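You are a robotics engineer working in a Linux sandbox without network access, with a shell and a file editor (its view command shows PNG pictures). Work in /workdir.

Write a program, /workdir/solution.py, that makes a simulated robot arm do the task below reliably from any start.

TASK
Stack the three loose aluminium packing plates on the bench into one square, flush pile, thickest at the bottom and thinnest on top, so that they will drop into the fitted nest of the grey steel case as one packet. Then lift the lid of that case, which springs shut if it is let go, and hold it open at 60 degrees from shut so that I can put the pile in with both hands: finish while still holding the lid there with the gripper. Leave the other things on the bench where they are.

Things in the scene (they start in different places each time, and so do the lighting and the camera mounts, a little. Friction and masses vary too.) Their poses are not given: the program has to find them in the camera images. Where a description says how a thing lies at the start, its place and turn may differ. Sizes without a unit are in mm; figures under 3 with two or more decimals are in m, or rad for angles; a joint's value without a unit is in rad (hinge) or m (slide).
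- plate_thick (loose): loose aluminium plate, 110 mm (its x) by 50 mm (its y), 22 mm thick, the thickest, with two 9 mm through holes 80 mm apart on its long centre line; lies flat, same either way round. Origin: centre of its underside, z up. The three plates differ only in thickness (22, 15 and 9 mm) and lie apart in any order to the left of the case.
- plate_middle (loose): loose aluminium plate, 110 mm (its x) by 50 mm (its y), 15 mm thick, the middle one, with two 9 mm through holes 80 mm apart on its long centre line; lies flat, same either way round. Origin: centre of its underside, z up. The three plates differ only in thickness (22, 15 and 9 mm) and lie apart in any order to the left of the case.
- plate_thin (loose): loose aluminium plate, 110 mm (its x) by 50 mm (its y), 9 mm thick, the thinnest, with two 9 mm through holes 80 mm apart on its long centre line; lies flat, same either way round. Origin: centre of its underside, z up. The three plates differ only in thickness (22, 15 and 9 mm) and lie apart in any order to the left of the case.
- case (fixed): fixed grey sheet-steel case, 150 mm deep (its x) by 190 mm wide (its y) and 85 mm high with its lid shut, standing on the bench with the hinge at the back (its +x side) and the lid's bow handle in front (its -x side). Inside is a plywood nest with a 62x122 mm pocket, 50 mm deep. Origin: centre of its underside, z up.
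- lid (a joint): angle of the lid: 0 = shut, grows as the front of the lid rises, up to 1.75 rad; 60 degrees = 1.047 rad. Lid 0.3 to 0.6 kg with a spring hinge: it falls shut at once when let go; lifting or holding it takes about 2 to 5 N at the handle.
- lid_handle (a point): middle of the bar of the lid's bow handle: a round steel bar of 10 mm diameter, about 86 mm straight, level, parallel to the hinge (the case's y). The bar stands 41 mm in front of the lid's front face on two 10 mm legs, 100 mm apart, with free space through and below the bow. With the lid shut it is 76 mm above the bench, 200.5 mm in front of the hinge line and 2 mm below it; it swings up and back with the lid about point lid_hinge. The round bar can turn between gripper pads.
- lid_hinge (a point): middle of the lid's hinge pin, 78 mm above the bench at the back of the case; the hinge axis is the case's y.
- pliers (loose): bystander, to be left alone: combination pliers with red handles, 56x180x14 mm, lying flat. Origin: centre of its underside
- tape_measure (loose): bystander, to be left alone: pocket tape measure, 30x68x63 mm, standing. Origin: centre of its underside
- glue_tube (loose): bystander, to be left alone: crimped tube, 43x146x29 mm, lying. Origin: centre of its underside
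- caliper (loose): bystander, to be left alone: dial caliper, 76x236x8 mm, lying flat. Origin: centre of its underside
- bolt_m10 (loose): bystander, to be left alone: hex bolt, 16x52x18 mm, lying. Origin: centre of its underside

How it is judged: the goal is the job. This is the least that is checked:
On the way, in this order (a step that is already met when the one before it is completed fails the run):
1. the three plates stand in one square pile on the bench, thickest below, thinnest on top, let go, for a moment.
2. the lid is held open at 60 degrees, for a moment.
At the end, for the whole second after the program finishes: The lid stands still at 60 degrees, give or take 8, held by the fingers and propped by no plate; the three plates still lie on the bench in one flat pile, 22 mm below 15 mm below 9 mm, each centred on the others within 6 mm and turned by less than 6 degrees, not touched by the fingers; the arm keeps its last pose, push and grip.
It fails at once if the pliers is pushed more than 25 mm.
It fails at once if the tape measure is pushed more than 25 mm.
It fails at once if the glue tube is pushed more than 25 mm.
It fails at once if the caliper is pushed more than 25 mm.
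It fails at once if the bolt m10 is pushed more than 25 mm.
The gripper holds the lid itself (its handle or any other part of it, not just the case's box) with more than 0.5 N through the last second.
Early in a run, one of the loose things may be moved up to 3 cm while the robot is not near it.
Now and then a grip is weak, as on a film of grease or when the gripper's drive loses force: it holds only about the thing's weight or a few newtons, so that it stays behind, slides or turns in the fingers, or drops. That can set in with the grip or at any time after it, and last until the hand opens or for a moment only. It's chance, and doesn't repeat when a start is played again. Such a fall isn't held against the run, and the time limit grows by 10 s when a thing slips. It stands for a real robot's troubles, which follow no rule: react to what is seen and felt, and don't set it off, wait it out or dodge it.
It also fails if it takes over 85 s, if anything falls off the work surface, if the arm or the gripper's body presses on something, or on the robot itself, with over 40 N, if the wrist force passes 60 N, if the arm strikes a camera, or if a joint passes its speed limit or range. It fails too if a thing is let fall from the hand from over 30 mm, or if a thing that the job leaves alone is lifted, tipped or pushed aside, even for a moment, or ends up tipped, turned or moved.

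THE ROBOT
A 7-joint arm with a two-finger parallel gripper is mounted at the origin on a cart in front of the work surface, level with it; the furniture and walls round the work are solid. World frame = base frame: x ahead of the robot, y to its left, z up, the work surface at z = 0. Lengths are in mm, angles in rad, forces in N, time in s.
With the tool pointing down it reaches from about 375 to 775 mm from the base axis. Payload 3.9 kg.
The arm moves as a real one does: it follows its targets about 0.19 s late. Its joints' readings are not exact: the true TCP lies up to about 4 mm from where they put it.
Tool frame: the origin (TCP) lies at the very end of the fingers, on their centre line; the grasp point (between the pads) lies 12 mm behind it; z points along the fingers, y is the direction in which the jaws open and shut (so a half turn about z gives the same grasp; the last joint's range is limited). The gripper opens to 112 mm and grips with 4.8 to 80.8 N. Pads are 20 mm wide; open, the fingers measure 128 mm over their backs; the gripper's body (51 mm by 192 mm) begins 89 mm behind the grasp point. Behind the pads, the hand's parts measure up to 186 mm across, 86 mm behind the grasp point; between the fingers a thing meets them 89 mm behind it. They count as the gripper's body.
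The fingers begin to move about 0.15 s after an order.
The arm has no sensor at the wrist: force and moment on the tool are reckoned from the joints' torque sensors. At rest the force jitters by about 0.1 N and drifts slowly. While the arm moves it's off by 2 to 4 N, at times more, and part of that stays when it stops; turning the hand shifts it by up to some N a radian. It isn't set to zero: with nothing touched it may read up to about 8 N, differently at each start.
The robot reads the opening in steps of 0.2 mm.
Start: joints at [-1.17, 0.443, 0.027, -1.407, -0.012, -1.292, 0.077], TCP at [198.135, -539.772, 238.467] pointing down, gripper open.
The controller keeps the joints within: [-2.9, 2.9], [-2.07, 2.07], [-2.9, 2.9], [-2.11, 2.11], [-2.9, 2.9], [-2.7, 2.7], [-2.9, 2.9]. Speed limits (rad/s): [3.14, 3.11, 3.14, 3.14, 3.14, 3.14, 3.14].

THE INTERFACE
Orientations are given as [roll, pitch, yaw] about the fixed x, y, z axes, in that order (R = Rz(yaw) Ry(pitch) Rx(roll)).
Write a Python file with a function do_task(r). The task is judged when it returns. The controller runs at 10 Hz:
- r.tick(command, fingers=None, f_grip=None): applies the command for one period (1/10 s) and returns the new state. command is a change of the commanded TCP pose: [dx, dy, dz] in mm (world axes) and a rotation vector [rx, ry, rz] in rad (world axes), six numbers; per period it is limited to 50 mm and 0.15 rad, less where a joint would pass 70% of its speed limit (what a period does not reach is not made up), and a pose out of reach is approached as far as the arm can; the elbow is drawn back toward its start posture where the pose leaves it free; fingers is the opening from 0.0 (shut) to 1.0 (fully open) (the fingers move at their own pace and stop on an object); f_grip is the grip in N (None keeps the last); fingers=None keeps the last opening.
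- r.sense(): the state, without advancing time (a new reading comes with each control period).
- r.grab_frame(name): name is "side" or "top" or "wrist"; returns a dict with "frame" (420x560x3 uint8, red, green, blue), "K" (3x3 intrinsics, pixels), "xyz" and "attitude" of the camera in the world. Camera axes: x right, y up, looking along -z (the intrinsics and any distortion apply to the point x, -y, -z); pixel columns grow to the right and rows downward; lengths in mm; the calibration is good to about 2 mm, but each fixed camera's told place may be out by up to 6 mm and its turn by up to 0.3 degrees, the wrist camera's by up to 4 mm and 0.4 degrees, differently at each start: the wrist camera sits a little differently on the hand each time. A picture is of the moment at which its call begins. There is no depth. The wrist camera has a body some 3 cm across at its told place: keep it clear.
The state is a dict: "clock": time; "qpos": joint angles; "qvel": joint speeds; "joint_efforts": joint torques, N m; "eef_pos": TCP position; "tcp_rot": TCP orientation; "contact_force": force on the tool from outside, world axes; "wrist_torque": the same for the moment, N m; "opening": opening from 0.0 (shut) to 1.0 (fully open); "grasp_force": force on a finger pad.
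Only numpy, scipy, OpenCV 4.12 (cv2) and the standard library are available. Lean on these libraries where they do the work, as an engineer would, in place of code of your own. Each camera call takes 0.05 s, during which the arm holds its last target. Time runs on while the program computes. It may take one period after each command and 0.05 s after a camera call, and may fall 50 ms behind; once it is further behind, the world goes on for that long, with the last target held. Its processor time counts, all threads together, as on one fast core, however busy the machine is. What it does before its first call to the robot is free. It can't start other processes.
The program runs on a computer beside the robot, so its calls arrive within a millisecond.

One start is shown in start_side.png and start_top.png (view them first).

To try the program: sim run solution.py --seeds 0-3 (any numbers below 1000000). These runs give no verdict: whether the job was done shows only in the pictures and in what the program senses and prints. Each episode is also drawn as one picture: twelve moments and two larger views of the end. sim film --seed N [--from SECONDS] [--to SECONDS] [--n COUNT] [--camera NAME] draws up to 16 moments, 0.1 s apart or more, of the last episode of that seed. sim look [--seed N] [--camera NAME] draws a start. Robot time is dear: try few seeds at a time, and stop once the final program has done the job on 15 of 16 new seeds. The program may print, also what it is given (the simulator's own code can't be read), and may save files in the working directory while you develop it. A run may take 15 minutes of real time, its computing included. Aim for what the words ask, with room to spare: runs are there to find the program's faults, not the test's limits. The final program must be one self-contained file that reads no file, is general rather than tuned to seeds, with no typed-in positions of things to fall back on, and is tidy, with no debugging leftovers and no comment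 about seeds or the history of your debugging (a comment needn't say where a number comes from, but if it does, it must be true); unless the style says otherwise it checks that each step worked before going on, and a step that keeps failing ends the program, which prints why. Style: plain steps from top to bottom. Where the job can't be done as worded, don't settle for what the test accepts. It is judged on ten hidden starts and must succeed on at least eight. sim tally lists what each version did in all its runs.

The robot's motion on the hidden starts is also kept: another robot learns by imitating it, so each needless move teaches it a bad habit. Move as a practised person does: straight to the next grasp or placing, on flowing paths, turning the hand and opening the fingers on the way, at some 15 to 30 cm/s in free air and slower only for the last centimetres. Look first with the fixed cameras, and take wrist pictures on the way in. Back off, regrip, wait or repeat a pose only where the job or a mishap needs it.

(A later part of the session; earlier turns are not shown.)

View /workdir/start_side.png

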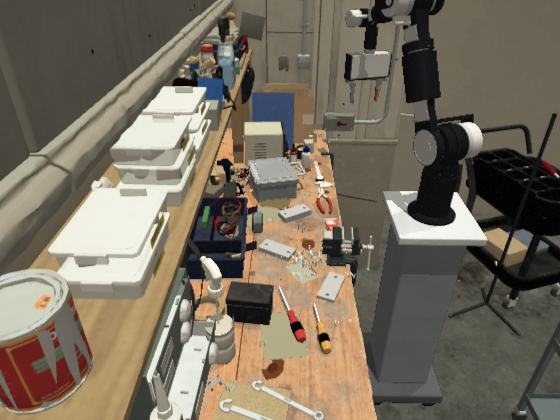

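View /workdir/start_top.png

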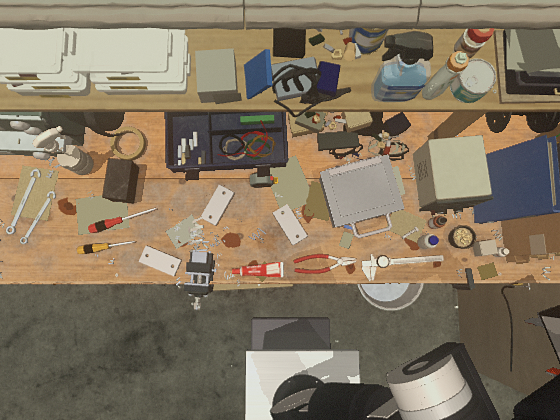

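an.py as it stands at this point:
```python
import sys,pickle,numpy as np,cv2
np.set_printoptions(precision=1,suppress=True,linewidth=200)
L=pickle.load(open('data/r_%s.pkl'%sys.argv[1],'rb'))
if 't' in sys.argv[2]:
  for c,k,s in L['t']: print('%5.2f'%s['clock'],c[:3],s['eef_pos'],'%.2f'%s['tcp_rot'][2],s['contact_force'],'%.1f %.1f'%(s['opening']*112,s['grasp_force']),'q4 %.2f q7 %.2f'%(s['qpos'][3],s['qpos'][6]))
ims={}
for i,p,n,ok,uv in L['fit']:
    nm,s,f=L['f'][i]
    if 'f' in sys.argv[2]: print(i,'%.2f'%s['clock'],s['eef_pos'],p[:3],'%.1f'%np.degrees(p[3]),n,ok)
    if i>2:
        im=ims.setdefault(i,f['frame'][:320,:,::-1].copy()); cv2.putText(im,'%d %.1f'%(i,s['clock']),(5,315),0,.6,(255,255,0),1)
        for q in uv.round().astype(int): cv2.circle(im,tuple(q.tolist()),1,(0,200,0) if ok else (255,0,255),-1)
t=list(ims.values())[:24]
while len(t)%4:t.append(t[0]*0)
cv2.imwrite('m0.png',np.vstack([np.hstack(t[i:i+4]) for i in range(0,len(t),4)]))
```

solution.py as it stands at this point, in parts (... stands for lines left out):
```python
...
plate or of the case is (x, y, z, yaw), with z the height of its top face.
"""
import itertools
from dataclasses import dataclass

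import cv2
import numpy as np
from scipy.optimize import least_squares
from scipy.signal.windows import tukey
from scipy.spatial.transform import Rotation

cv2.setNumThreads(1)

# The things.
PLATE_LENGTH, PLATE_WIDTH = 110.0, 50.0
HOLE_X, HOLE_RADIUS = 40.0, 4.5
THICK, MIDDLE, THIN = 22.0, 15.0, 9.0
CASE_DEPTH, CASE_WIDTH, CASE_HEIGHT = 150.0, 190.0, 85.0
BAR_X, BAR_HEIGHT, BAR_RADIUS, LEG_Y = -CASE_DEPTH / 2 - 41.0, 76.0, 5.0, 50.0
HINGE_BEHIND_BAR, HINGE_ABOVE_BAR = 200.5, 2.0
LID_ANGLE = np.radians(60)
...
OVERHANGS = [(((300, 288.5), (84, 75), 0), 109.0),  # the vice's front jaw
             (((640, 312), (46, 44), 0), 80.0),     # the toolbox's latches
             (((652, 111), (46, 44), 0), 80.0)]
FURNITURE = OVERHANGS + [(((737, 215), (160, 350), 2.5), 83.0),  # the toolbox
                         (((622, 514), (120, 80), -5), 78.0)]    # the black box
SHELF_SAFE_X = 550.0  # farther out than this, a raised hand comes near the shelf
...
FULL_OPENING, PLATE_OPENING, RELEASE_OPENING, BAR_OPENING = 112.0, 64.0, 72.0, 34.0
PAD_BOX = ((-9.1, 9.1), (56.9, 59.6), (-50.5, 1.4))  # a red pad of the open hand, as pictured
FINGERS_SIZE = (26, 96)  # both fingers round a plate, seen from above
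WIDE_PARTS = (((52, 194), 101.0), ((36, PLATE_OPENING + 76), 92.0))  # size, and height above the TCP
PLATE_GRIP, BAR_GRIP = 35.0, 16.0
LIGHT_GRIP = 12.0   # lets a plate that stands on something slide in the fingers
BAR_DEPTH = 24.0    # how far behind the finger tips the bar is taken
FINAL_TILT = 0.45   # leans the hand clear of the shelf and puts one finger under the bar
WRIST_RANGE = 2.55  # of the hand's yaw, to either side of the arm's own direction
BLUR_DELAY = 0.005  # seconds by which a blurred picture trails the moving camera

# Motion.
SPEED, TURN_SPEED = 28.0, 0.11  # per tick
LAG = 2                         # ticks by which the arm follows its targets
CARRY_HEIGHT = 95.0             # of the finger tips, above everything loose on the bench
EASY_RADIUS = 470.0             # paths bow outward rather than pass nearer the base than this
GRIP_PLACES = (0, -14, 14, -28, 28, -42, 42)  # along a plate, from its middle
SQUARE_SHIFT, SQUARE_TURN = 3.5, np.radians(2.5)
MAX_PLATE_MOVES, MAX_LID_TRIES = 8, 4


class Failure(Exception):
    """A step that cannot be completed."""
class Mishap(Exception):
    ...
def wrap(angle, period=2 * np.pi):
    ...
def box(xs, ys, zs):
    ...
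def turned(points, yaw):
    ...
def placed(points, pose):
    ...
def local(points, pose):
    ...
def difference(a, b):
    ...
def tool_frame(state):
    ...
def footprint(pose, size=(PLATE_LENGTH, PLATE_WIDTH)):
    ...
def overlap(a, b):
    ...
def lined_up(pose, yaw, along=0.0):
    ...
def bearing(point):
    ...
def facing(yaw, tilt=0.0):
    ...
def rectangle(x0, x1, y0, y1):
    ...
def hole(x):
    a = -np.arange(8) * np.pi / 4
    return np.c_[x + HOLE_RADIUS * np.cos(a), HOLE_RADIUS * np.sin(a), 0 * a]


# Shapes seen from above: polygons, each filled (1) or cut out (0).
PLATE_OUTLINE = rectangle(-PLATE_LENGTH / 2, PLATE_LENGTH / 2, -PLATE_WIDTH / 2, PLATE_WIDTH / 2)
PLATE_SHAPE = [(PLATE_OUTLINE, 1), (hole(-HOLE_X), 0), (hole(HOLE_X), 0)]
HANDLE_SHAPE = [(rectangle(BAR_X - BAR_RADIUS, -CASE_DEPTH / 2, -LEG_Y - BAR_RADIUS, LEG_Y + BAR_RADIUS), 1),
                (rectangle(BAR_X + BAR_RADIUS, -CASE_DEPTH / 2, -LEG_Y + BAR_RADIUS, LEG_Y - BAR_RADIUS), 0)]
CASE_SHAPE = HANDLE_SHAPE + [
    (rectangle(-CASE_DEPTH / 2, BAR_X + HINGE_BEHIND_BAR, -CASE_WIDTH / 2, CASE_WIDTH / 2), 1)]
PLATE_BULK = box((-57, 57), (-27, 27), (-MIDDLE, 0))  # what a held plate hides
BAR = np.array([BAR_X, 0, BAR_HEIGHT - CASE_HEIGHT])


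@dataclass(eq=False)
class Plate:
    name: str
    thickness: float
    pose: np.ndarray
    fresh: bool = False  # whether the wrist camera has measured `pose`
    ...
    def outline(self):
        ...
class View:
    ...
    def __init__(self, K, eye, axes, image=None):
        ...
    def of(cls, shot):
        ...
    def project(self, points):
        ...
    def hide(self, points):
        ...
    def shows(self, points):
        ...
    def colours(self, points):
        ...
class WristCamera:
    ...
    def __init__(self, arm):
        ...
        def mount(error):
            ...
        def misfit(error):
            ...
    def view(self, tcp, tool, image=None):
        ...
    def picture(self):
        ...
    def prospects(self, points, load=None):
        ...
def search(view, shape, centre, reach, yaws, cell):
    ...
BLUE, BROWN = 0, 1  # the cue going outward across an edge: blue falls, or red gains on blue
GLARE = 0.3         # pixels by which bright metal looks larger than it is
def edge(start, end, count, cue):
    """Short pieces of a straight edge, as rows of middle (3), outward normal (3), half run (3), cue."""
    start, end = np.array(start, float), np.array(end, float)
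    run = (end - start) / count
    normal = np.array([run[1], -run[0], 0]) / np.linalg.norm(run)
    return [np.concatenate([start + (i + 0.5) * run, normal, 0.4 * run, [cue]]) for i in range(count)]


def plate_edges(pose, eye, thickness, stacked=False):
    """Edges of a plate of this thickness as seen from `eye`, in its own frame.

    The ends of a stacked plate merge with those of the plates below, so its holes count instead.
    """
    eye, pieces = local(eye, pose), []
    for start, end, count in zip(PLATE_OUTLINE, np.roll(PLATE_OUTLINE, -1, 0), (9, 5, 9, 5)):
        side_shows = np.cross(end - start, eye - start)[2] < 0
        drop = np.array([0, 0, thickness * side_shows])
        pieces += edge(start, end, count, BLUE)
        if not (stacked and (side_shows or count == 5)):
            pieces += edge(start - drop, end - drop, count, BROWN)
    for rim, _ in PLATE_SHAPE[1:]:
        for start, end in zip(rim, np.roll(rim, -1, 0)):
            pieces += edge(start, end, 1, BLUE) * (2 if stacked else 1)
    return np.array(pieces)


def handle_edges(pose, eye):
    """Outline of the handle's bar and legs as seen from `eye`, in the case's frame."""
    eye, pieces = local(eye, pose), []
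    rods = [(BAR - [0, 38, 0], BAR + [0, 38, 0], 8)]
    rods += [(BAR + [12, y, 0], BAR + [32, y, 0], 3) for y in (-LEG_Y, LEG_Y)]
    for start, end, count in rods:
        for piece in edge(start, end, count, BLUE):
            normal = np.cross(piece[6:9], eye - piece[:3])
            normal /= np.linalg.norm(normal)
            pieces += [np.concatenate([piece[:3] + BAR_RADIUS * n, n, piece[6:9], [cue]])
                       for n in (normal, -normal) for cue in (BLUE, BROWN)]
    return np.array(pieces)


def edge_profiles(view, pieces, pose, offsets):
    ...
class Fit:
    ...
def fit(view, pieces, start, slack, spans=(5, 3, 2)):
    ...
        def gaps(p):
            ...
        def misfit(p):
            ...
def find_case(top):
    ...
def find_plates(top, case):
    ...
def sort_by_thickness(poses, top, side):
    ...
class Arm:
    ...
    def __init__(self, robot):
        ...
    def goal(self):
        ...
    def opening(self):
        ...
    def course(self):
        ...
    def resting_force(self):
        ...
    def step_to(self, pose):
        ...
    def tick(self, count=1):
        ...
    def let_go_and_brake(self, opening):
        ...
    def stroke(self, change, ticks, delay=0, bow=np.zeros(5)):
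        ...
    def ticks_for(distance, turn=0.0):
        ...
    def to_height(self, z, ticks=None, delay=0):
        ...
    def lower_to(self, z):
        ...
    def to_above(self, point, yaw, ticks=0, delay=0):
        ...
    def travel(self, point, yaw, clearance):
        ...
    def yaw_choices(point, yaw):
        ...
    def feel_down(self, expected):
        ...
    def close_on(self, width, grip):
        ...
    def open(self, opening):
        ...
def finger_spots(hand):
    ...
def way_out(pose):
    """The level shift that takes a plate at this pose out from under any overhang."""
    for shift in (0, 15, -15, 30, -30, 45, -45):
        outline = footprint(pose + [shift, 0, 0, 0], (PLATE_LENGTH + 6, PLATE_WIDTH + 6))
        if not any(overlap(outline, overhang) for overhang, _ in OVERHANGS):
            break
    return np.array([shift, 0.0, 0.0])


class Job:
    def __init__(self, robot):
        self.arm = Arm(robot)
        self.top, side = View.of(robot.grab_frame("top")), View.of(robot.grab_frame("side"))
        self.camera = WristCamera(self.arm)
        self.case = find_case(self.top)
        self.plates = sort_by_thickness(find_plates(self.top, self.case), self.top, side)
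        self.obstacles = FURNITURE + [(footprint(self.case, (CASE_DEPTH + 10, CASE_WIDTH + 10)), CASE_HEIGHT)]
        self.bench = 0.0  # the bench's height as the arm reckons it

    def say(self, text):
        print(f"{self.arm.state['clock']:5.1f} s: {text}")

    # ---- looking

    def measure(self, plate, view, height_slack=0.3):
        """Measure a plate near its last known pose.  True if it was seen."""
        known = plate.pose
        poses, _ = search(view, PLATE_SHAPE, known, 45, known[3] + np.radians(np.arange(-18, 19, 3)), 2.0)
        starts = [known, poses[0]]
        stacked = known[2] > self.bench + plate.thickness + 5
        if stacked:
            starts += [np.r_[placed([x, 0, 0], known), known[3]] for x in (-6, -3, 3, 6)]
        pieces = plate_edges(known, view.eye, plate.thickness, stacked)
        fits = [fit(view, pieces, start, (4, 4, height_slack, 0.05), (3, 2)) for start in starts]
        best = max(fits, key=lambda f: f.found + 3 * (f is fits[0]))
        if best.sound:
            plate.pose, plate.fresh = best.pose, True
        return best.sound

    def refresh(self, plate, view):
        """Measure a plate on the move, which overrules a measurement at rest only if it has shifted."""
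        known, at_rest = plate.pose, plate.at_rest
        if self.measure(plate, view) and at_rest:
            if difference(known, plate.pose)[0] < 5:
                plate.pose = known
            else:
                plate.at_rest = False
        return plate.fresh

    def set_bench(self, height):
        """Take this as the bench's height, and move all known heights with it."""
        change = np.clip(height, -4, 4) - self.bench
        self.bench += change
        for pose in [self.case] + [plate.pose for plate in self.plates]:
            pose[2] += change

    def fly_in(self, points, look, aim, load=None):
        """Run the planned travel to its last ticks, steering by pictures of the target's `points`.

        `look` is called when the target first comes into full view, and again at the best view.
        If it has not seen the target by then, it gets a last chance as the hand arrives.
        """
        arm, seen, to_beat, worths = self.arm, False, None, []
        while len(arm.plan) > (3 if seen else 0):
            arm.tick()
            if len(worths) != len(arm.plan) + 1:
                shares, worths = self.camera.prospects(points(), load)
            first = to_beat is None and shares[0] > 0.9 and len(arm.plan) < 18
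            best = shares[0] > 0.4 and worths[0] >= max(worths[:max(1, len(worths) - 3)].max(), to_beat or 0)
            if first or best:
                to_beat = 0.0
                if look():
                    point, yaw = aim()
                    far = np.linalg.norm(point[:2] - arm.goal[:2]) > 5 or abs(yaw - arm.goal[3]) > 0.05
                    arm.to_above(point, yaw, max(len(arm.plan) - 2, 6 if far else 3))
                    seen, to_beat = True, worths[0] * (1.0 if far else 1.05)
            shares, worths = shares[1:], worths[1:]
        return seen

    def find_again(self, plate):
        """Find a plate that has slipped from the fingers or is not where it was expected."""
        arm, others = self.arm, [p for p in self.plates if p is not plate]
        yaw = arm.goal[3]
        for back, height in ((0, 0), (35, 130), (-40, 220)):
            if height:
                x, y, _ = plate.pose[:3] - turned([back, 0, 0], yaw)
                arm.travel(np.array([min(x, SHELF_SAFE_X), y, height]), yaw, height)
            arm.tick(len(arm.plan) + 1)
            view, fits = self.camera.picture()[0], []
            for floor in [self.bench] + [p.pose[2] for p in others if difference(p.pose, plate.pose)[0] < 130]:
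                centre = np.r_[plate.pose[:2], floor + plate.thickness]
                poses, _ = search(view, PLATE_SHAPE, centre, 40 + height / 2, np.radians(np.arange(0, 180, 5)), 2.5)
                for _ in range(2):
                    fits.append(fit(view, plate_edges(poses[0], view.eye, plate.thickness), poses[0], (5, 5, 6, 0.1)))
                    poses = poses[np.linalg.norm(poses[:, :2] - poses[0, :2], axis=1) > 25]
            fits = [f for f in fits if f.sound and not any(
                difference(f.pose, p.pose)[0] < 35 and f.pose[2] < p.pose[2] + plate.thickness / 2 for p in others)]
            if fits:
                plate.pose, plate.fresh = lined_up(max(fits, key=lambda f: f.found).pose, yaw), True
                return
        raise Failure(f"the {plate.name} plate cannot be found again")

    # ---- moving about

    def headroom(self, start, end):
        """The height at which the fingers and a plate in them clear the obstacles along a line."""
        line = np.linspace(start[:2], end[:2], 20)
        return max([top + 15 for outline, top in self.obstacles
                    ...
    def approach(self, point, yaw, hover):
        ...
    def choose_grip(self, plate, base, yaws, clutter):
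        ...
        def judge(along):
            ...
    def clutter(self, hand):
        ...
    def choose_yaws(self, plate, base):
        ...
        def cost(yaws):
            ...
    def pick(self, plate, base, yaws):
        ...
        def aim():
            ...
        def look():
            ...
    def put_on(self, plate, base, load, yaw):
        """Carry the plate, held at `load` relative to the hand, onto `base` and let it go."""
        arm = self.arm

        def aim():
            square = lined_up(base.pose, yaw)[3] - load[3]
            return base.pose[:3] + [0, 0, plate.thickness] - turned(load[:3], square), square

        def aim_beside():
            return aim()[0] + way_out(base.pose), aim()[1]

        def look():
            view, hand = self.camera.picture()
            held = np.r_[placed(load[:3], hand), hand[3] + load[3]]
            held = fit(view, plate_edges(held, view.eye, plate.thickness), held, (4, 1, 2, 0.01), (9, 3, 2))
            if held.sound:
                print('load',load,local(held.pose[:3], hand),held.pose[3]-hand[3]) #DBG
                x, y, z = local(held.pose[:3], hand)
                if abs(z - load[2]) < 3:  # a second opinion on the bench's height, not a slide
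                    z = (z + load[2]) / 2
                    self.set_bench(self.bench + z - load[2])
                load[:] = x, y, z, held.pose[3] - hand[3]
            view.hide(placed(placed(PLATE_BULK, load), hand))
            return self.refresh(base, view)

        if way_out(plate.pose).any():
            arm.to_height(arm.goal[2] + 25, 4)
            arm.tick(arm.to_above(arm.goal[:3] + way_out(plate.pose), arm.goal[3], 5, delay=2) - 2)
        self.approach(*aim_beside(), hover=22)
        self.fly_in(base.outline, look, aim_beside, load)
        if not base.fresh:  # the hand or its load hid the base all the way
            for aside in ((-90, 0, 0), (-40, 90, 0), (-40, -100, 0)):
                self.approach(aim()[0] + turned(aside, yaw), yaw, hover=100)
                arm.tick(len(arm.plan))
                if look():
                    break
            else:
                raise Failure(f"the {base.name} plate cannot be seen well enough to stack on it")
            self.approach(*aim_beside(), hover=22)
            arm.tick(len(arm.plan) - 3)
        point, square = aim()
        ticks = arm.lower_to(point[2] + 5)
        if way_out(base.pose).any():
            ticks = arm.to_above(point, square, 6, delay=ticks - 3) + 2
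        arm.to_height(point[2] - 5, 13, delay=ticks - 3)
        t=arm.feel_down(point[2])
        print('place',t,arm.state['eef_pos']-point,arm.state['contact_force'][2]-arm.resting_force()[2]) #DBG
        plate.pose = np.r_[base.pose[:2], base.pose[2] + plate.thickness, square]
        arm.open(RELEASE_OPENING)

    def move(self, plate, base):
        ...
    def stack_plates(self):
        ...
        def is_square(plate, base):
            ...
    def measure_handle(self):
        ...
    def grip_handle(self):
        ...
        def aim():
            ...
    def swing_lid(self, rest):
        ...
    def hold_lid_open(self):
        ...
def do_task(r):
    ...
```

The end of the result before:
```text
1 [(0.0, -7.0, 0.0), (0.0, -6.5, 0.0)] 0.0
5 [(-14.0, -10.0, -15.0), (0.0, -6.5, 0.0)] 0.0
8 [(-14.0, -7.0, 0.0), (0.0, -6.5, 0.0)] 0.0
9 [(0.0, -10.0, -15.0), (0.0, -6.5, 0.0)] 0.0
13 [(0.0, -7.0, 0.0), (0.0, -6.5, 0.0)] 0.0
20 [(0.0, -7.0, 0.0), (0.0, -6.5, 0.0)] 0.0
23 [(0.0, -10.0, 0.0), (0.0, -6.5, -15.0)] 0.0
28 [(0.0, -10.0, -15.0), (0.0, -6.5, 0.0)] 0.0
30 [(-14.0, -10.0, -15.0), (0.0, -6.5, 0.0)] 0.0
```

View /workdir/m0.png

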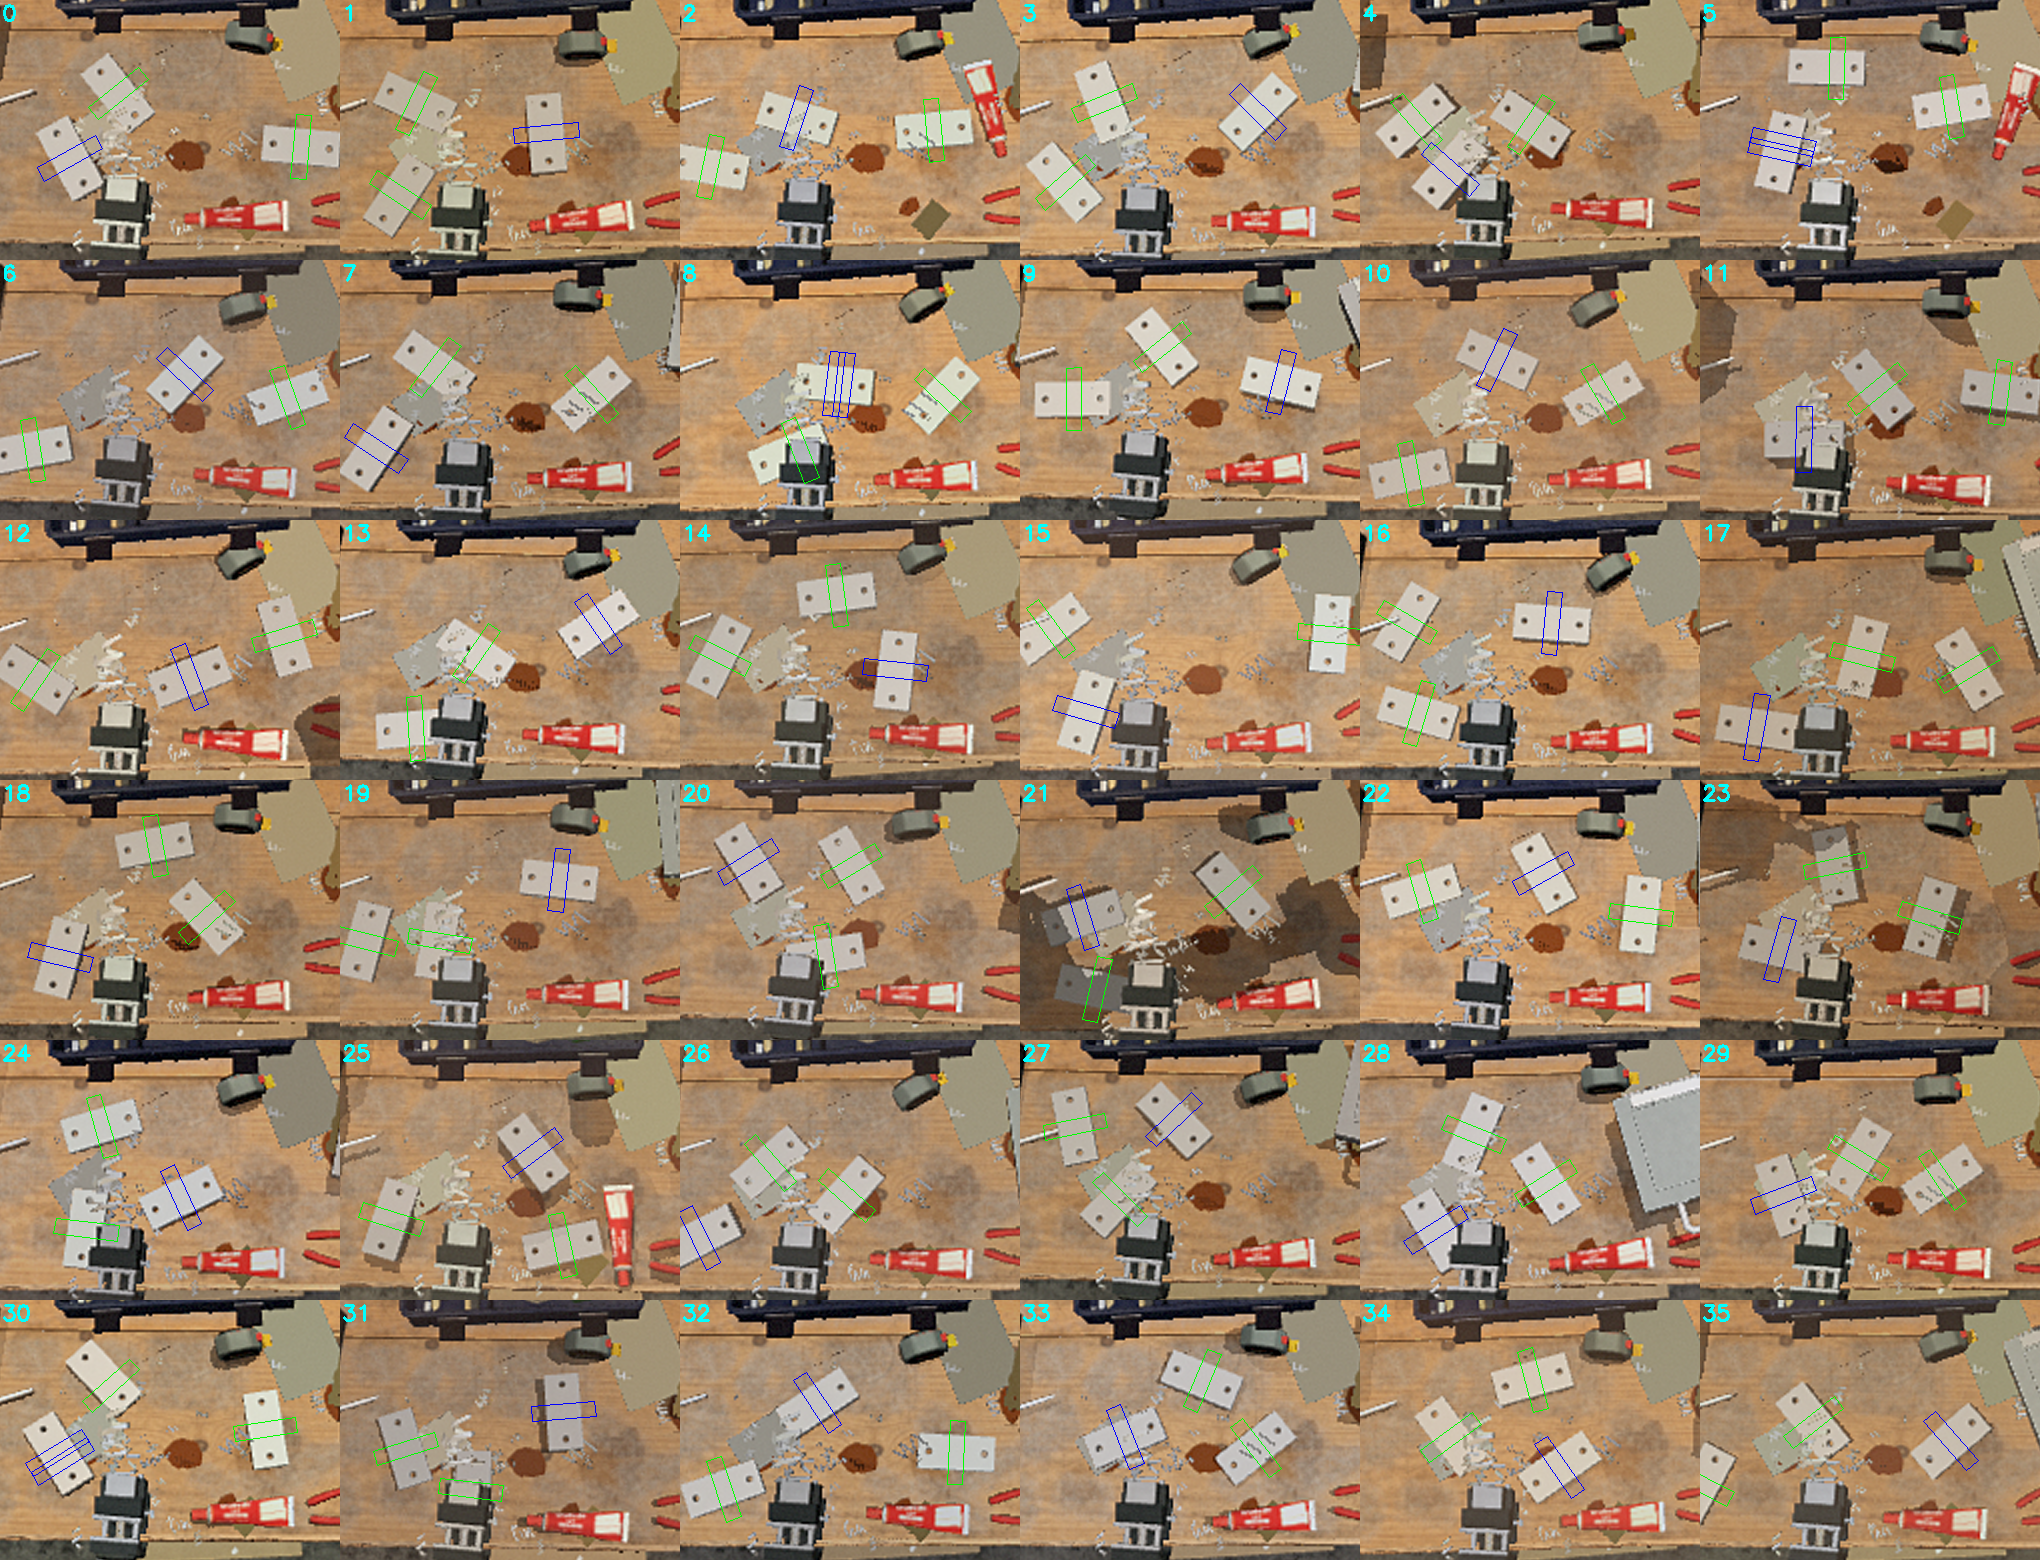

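```bash
cd /workdir; cat solution.py hook.py > dev.py; sim run dev.py --seeds 31,28,25,13 | grep -v -e drawn -e load
cat > inj.py <<'E'

_put=Job.put_on; _n=[0]
def put_on(self,plate,base,load,yaw):
    _n[0]+=1
    if _n[0]==1:
        old=self.arm.feel_down
        def fd(e):
            a=self.arm; a.to_above(a.goal[:3]+turned(OFF,yaw),a.goal[3],4); a.feel_down=old; return old(e)
        self.arm.feel_down=fd
    _put(self,plate,base,load,yaw)
Job.put_on=put_on
_step=Arm.step_to; _k=[0]
def step_to(self,pose):
    if self.held==10 and pose[2]>130 and not _k[0]: _k[0]=1; raise Mishap('injected')
    _step(self,pose)
Arm.step_to=step_to
E
(cat solution.py inj.py; echo "OFF=[10,32,0]"; cat hook.py) > dev2.py; sim run dev2.py --seeds 41 | grep -v -e load
(cat solution.py inj.py; echo "OFF=[-62,5,0]"; cat hook.py) > dev3.py; sim run dev3.py --seeds 43 | grep -v -e load
```

```text
seed 31: ran (24.64 s, 0.34 s of it while the program computed)
  peaks (forces smoothed over 0.04 s; joint_speed as a share of its limit): {'wrist_N': 16.97, 'joint_speed': 0.36}
  printed:
    grip [  0.   0. -10.] bench 0.6789622509563973
    place True [ 0.19 -0.28 -0.15] 14.533258075467637
      9.3 s: middle plate lies 0.7 mm and 0.2 degrees off the thick one
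    grip [ 0.   0.  -6.5] bench 0.1714764780029956
    place True [ 0.31 -0.3   0.67] 14.016423527172172
     16.4 s: thin plate lies 0.2 mm and 0.2 degrees off the middle one
     23.2 s: the pile is made and the lid is held open
    data/r_100725.pkl
seed 28: ran (24.67 s, 0.42 s of it while the program computed)
  peaks (forces smoothed over 0.04 s; joint_speed as a share of its limit): {'wrist_N': 21.43, 'joint_speed': 0.48}
  printed:
    grip [  0.   0. -10.] bench 0.5991657779291266
    place False [ 0.26 -0.23 -3.29] 0.46212131222614117
     11.0 s: middle plate lies 1.1 mm and 0.3 degrees off the thick one
    grip [ 0.   0.  -6.5] bench -0.622989731514954
    place True [-0.55  0.55  0.39] 14.704579323157438
     16.9 s: thin plate lies 0.6 mm and 0.1 degrees off the middle one
     23.3 s: the pile is made and the lid is held open
    data/r_89302.pkl
seed 25: ran (24.48 s, 0.28 s of it while the program computed)
  peaks (forces smoothed over 0.04 s; joint_speed as a share of its limit): {'wrist_N': 25.15, 'joint_speed': 0.45}
  printed:
    grip [  0.   0. -10.] bench 0.7926633850426477
    place True [-1.75 -1.2  -0.46] 10.276865726013096
      9.9 s: middle plate lies 0.9 mm and 0.3 degrees off the thick one
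    grip [ 0.   0.  -6.5] bench -0.6467185456286018
    place True [ 0.16 -0.33  0.41] 16.01583501699305
     16.6 s: thin plate lies 1.1 mm and 0.1 degrees off the middle one
     23.1 s: the pile is made and the lid is held open
    data/r_103665.pkl
seed 13: ran (24.18 s, 0.18 s of it while the program computed)
  peaks (forces smoothed over 0.04 s; joint_speed as a share of its limit): {'wrist_N': 24.62, 'joint_speed': 0.47}
  printed:
    grip [  0.   0. -10.] bench 0.3336493708746282
    place True [-1.76 -1.3  -0.18] 11.88268916266308
      9.8 s: middle plate lies 2.0 mm and 0.1 degrees off the thick one
    grip [ 0.   0.  -6.5] bench 0.3304901630568793
    place True [ 0.22 -0.66  0.12] 9.892175269396642
     16.5 s: thin plate lies 0.7 mm and 0.0 degrees off the middle one
     22.8 s: the pile is made and the lid is held open
    data/r_78017.pkl
4 run
seed 41: ran (13.9 s, 0.45 s of it while the program computed)
  peaks (forces smoothed over 0.04 s; joint_speed as a share of its limit): {'wrist_N': 16.52, 'joint_speed': 0.21}
  printed:
    grip [  0.   0. -10.] bench 0.5378057287155151
    place True [-28.92 -16.21  -0.52] 20.639707117911353
      9.6 s: middle plate: it was not seen where it was put
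    Stopped: the middle plate cannot be found again
    data/r_84712.pkl
seed 41 drawn, picture: /workdir/pics/film_66_41.png
1 run
seed 43: ran (13.75 s, 0.4 s of it while the program computed)
  peaks (forces smoothed over 0.04 s; joint_speed as a share of its limit): {'wrist_N': 12.15, 'joint_speed': 0.2}
  printed:
    grip [  0.   0. -10.] bench -2.092942045767966
    place True [-26.17  57.52  -0.53] 13.105489143034609
      9.5 s: middle plate: it was not seen where it was put
    Stopped: the middle plate cannot be found again
    data/r_103833.pkl
seed 43 drawn, picture: /workdir/pics/film_67_43.png
1 run
```

```bash
cd /workdir; python3 an.py 103833 f | tail -26; cp m0.png m1.png; python3 an.py 84712 f | tail -26; python3 -c "
import cv2,numpy as np
a,b=cv2.imread('m0.png'),cv2.imread('m1.png');cv2.imwrite('m0.png',np.vstack([a,b]))"
```

View /workdir/m0.png

```text
4 3.92 [504.8 238.1 107.9] [508.  265.3  12.9] 28.3 42 True
4 3.92 [504.8 238.1 107.9] [508.  265.4  12.9] 28.0 45 True
5 6.47 [526.2 199.9  97.1] [525.9 207.2 108. ] 1.7 27 True
5 6.47 [526.2 199.9  97.1] [567.  56.  21.] 119.8 5 False
5 6.47 [526.2 199.9  97.1] [568.9  34.9  21. ] 119.8 34 True
6 6.83 [539.7 155.9  99.6] [539.2 163.1 112.5] -17.0 27 True
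6 6.83 [539.7 155.9  99.6] [568.7  35.4  21.9] 120.0 51 True
6 6.83 [539.7 155.9  99.6] [568.7  35.4  21.9] 120.0 51 True
7 9.57 [539.6  92.9  74.3] [569.3  34.8  36.7] -59.8 27 False
7 9.57 [539.6  92.9  74.3] [564.7  37.6  36.9] -58.6 21 False
7 9.57 [539.6  92.9  74.3] [565.8  40.9  36.8] -59.8 20 False
7 9.57 [539.6  92.9  74.3] [567.3  38.1  36.7] -59.7 23 False
7 9.57 [539.6  92.9  74.3] [570.4  32.9  36.8] -59.7 23 False
7 9.57 [539.6  92.9  74.3] [571.1  31.6  36.8] -59.7 24 False
8 10.03 [541.4  93.3 117.6] [568.2  35.4  21.5] 120.1 48 True
8 10.03 [541.4  93.3 117.6] [555.2  63.5  10.3] 115.5 12 False
8 10.03 [541.4  93.3 117.6] [568.1  35.5  22.1] 120.1 46 True
8 10.03 [541.4  93.3 117.6] [580.1  14.9  20.8] 120.2 30 False
9 10.86 [550.   65.3 130.5] [567.9  35.3  20.2] 120.0 48 True
9 10.86 [550.   65.3 130.5] [586.6   3.2  17.2] 120.3 31 False
9 10.86 [550.   65.3 130.5] [567.9  35.2  20.7] 120.0 50 True
9 10.86 [550.   65.3 130.5] [553.   65.4  35. ] 114.4 16 False
10 12.30 [550.2   0.4 220.8] [567.1  35.1  20.7] 120.1 47 True
10 12.30 [550.2   0.4 220.8] [544.4 -73.1  14.8] 28.0 27 False
10 12.30 [550.2   0.4 220.8] [585.2 -88.3  51.3] 120.4 19 False
10 12.30 [550.2   0.4 220.8] [543.5 -75.1  33.8] 28.3 27 False
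6 7.22 [542.  276.7  98.3] [545.4 342.4  21.8] 136.8 59 True
6 7.22 [542.  276.7  98.3] [545.4 342.4  21.8] 136.8 59 True
7 9.68 [514.3 326.4  74.7] [545.9 340.9  36.8] 137.1 12 False
7 9.68 [514.3 326.4  74.7] [540.8 342.9  36.8] 132.2 15 False
7 9.68 [514.3 326.4  74.7] [547.9 337.6  36.8] 135.9 7 False
7 9.68 [514.3 326.4  74.7] [547.4 339.5  36.8] 137.3 7 False
7 9.68 [514.3 326.4  74.7] [540.8 342.9  36.8] 132.1 15 False
7 9.68 [514.3 326.4  74.7] [541.7 344.6  36.8] 136.5 10 False
8 10.12 [514.9 326.9 117.6] [546.7 344.   16.8] 136.7 25 True
8 10.12 [514.9 326.9 117.6] [503.5 382.2  23.2] 57.3 7 False
8 10.12 [514.9 326.9 117.6] [547.8 350.1  37.9] 146.0 13 False
8 10.12 [514.9 326.9 117.6] [504.5 340.6  36.9] 51.3 10 False
8 10.12 [514.9 326.9 117.6] [549.5 348.   20. ] 143.2 11 False
8 10.12 [514.9 326.9 117.6] [532.9 368.7  26.8] 137.1 14 False
9 10.97 [549.5 318.1 130.7] [546.  343.5  22.2] 136.8 42 True
9 10.97 [549.5 318.1 130.7] [522.2 404.2  14.5] 138.7 13 False
9 10.97 [549.5 318.1 130.7] [545.9 343.5  22.7] 136.8 42 True
9 10.97 [549.5 318.1 130.7] [521.5 406.6  40. ] 134.5 14 False
9 10.97 [549.5 318.1 130.7] [546.  343.5  22.4] 136.8 42 True
9 10.97 [549.5 318.1 130.7] [521.8 405.3  26.9] 136.9 11 False
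10 12.43 [516.1 369.7 220.3] [546.1 344.   24.2] 137.0 52 True
10 12.43 [516.1 369.7 220.3] [490.7 269.3   4.8] 135.9 26 True
10 12.43 [516.1 369.7 220.3] [545.8 344.1  25. ] 137.0 51 True
10 12.43 [516.1 369.7 220.3] [477.8 447.8  38.6] 140.3 11 False
10 12.43 [516.1 369.7 220.3] [546.  344.1  24.5] 137.0 52 True
10 12.43 [516.1 369.7 220.3] [480.1 447.7  21.2] 136.7 10 False
```

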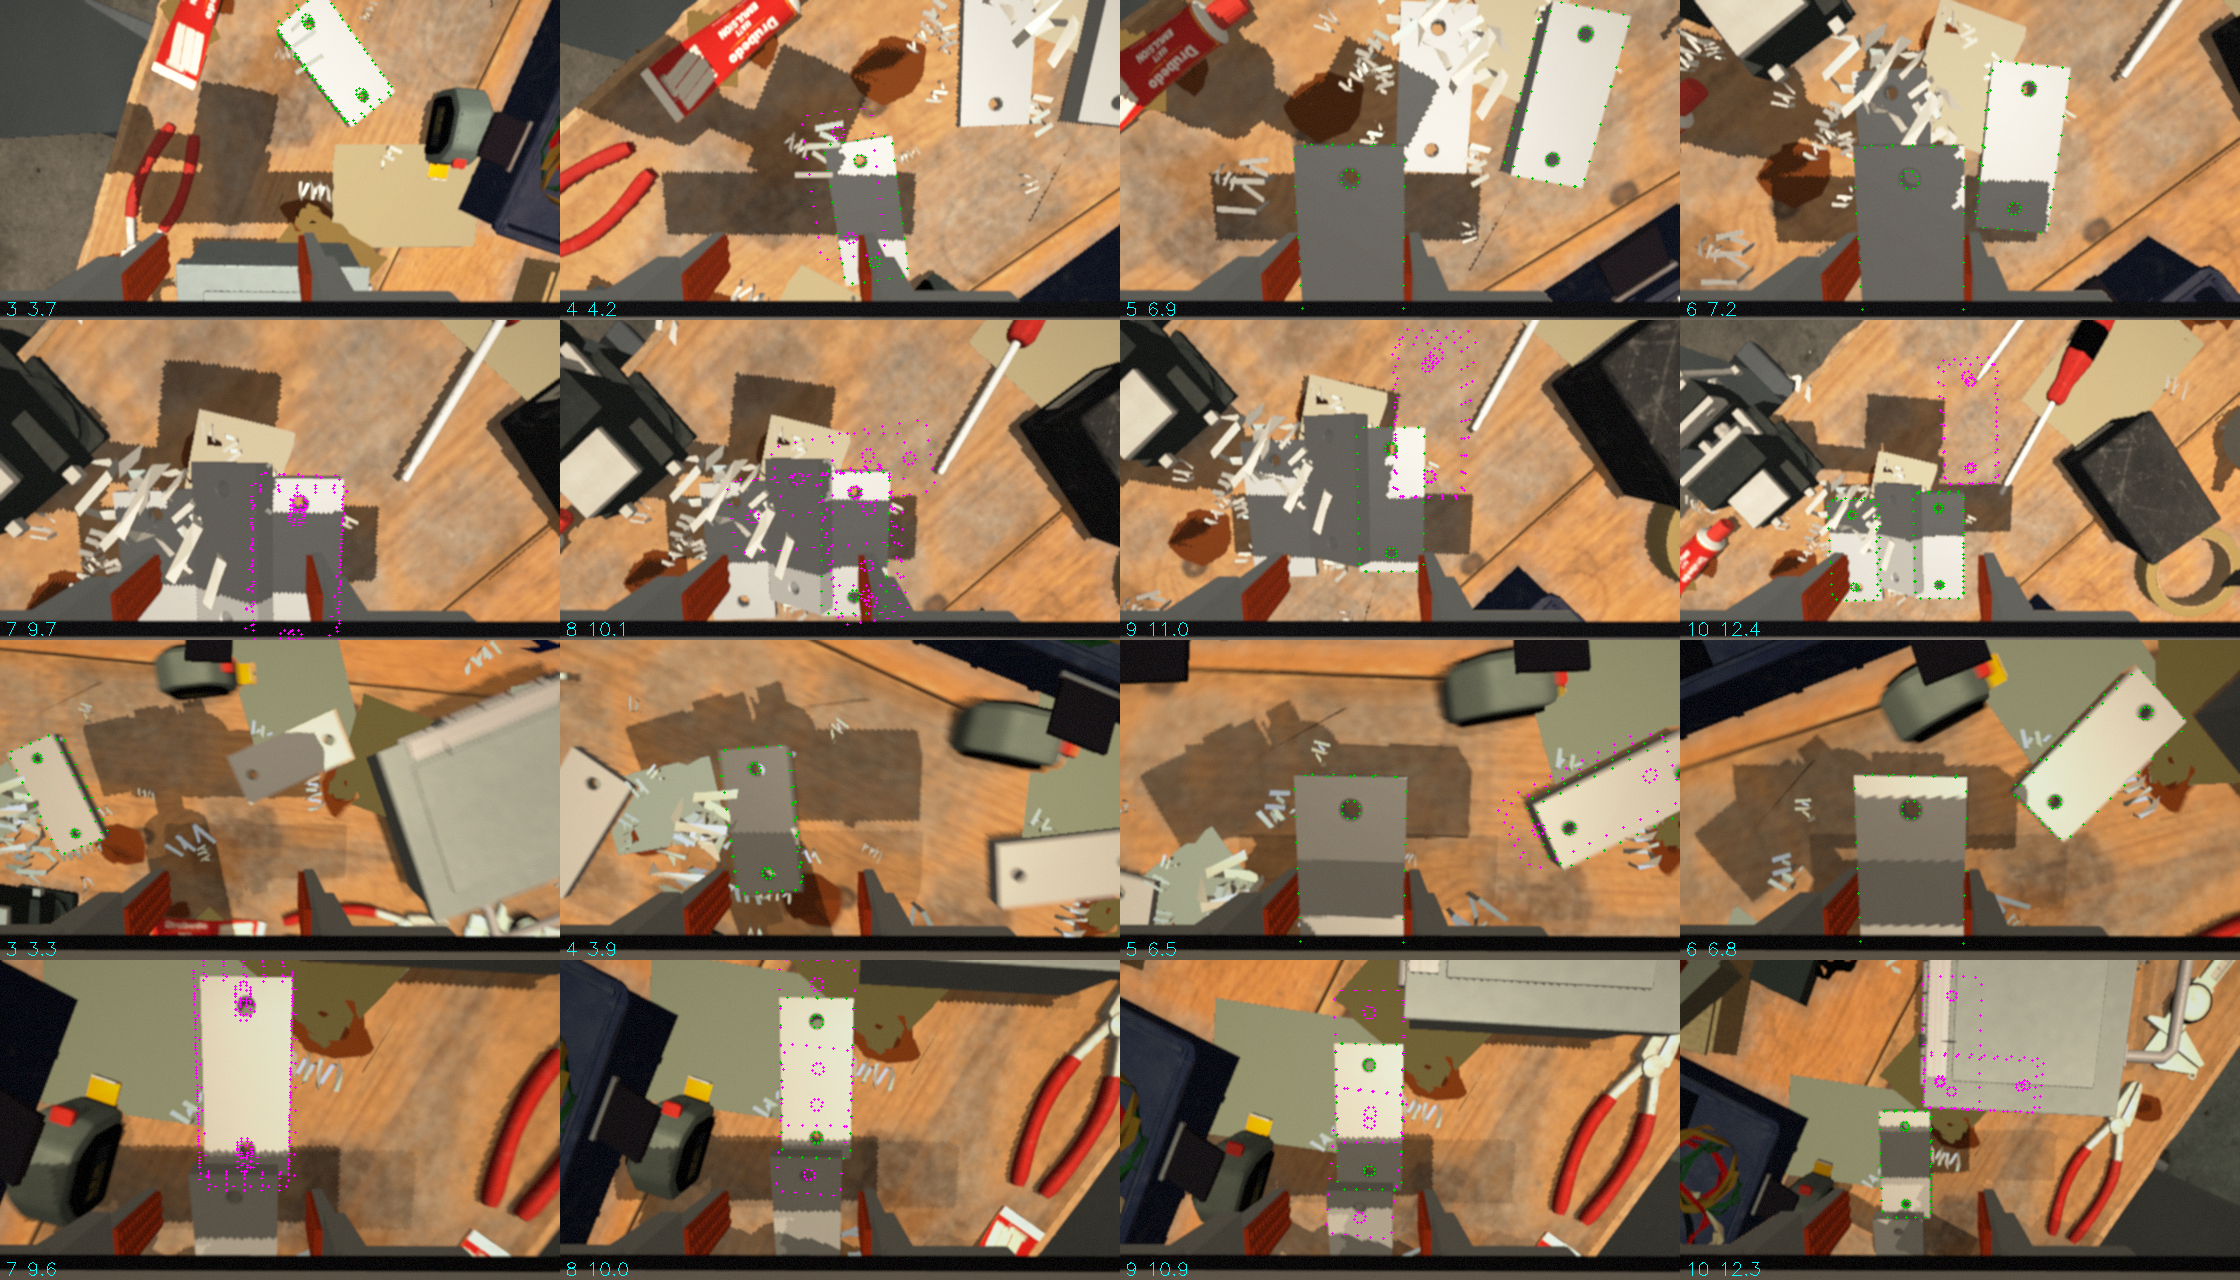

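```bash
cd /workdir; python3 - <<'E'
exec(open('ed.py').read())
rep("    fresh: bool = False","    lean: tuple = (0.0, 0.0)  # roll and pitch, after a fall against another plate\n    fresh: bool = False")
rep("def plate_edges(pose, eye, thickness, stacked=False):","def plate_edges(pose, eye, thickness, stacked=False, lean=(0.0, 0.0)):")
rep("    eye, pieces = local(eye, pose), []\n    for start, end, count in zip(PLATE","    tilted = Rotation.from_euler(\"xy\", lean).as_matrix()\n    eye, pieces = local(eye, pose) @ tilted, []\n    for start, end, count in zip(PLATE")
rep('''(2 if stacked else 1)
    return np.array(pieces)''','''(2 if stacked else 1)
    return np.array(pieces) @ block_diag(tilted.T, tilted.T, tilted.T, 1)''')
rep("from scipy.optimize","from scipy.linalg import block_diag\nfrom scipy.optimize")
rep("stacked = known[2] > self.bench + plate.thickness + 5","stacked = known[2] > self.bench + plate.thickness + 5 and not any(plate.lean)")
rep("plate.thickness, stacked)","plate.thickness, stacked, plate.lean)")
rep("GRIP_PLACES =","LEANS = ((0, 0), (0, 0.17), (0, -0.17), (0.4, 0), (-0.4, 0))  # ways a fallen plate may lie\nGRIP_PLACES =")
between("    def find_again","    # ---- moving about",'''    def candidates(self, plate, view):
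        """Sound fits of a lost plate round where it was last known, each with its lean."""
        others = [p for p in self.plates if p is not plate]
        for floor in [self.bench] + [p.pose[2] for p in others if difference(p.pose, plate.pose)[0] < 150]:
            centre = np.r_[plate.pose[:2], floor + plate.thickness]
            poses, _ = search(view, PLATE_SHAPE, centre, 140, np.radians(np.arange(0, 180, 5)), 2.5)
            for _ in range(4):
                start = lined_up(poses[0], self.arm.goal[3])
                poses = poses[np.linalg.norm(poses[:, :2] - start[:2], axis=1) > 30]
                touching = any(overlap(footprint(start, (120, 60)), footprint(p.pose)) for p in others)
                for lean in LEANS if touching else LEANS[:1]:
                    result = fit(view, plate_edges(start, view.eye, plate.thickness, lean=lean), start, (5, 5, 6, 0.1))
                    is_other = any(difference(result.pose, p.pose)[0] < (25 if p.fresh else 45)
                                   and result.pose[2] < p.pose[2] + plate.thickness / 2 for p in others)
                    if result.sound and not is_other and result.pose[2] > self.bench + plate.thickness - 6:
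                        yield result, lean

    def find_again(self, plate):
        """Find a plate that has slipped from the fingers or is not where it was expected."""
        arm = self.arm
        for back, height in ((0, None), (0, 200), (90, 200), (-90, 200)):
            if height:
                x, y, _ = plate.pose[:3] - turned([back, 0, 0], arm.goal[3])
                arm.travel(np.array([min(x, SHELF_SAFE_X), y, height]), arm.goal[3], height)
            arm.tick(len(arm.plan) + 1)
            found = list(self.candidates(plate, self.camera.picture()[0]))
            if found:
                best, plate.lean = max(found, key=lambda f: f[0].found - 3 * any(f[1]))
                plate.pose, plate.fresh = best.pose, True
                if abs(plate.pose[2] - plate.thickness - self.bench) < 4 and not any(plate.lean):
                    plate.pose[2] = self.bench + plate.thickness
                return
        raise Failure(f"the {plate.name} plate cannot be found again")

''')
rep("        plate.pose = np.r_[base.pose[:2], base.pose[2] + plate.thickness, square]\n","        plate.pose, plate.lean = np.r_[base.pose[:2], base.pose[2] + plate.thickness, square], (0.0, 0.0)\n")
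save()
E
(cat solution.py inj.py; echo "OFF=[10,32,0]"; cat hook.py) > dev2.py; sim run dev2.py --seeds 44 | grep -v -e load
(cat solution.py inj.py; echo "OFF=[-62,5,0]"; cat hook.py) > dev3.py; sim run dev3.py --seeds 43 | grep -v -e load
```

```text
seed 44: ran (32.97 s, 1.67 s of it while the program computed)
  peaks (forces smoothed over 0.04 s; joint_speed as a share of its limit): {'wrist_N': 47.49, 'joint_speed': 0.19}
  printed:
    grip [ 28.  -0. -10.] bench 2.9955983747907027
    place True [-32.97   7.83  -0.89] 17.378391321179368
      9.3 s: middle plate lies 6.9 mm and 2.7 degrees off the thick one
    grip [  0.   0. -10.] bench 2.211134331996673
     11.9 s: middle plate: the fingers shut to 0 mm instead of 50 mm
     12.3 s: middle plate lies 58.4 mm and 0.7 degrees off the thick one
    grip [ 42.  -0. -10.] bench 2.211134331996673
     15.4 s: middle plate: a finger met something beside it
     15.8 s: middle plate lies 57.9 mm and 0.7 degrees off the thick one
    grip [ 42.  -0. -10.] bench 2.211134331996673
     18.4 s: middle plate: a finger met something beside it
     18.8 s: middle plate lies 57.9 mm and 0.7 degrees off the thick one
    grip [ 42.  -0. -10.] bench 2.211134331996673
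     21.4 s: middle plate: a finger met something beside it
     21.8 s: middle plate lies 57.8 mm and 0.6 degrees off the thick one
    grip [ 42.  -0. -10.] bench 2.211134331996673
     24.7 s: middle plate: a finger met something beside it
     25.1 s: middle plate lies 57.9 mm and 0.8 degrees off the thick one
    grip [ 42.   0. -10.] bench 2.211134331996673
     27.8 s: middle plate: a finger met something beside it
     28.2 s: middle plate lies 57.9 mm and 0.7 degrees off the thick one
    grip [ 42.  -0. -10.] bench 2.211134331996673
     31.0 s: middle plate: a finger met something beside it
     31.4 s: middle plate lies 57.8 mm and 0.7 degrees off the thick one
    Stopped: the pile is not square after 8 moves
    data/r_85065.pkl
seed 44 drawn, picture: /workdir/pics/film_68_44.png
1 run
seed 43: ran (43.89 s, 1.49 s of it while the program computed)
  peaks (forces smoothed over 0.04 s; joint_speed as a share of its limit): {'wrist_N': 34.0, 'joint_speed': 0.2}
  printed:
    grip [  0.   0. -10.] bench -2.427630426515149
    place True [-26.24  57.49  -0.62] 11.705446176237665
      9.6 s: middle plate: it was not seen where it was put
     11.8 s: middle plate lies 6.7 mm and 6.6 degrees off the thick one
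    grip [ 42.  -0. -10.] bench -0.05227850849807503
     15.8 s: middle plate: the fingers shut to 0 mm instead of 50 mm
     17.9 s: middle plate lies 4.0 mm and 6.5 degrees off the thick one
    grip [ 28.   0. -10.] bench -0.05227850849807503
    place False [ 0.11 -0.4  -3.66] 0.8322391761767884
     25.6 s: middle plate lies 2.5 mm and 0.7 degrees off the thick one
    grip [ 0.   0.  -6.5] bench -0.05227850849807503
    place False [ 0.01 -0.38 -3.76] 0.17433098168912453
     33.7 s: thin plate lies 1.2 mm and 0.1 degrees off the middle one
     37.5 s: handle: injected
     42.5 s: the pile is made and the lid is held open
    data/r_103833.pkl
seed 43 drawn, picture: /workdir/pics/film_69_43.png
1 run
```

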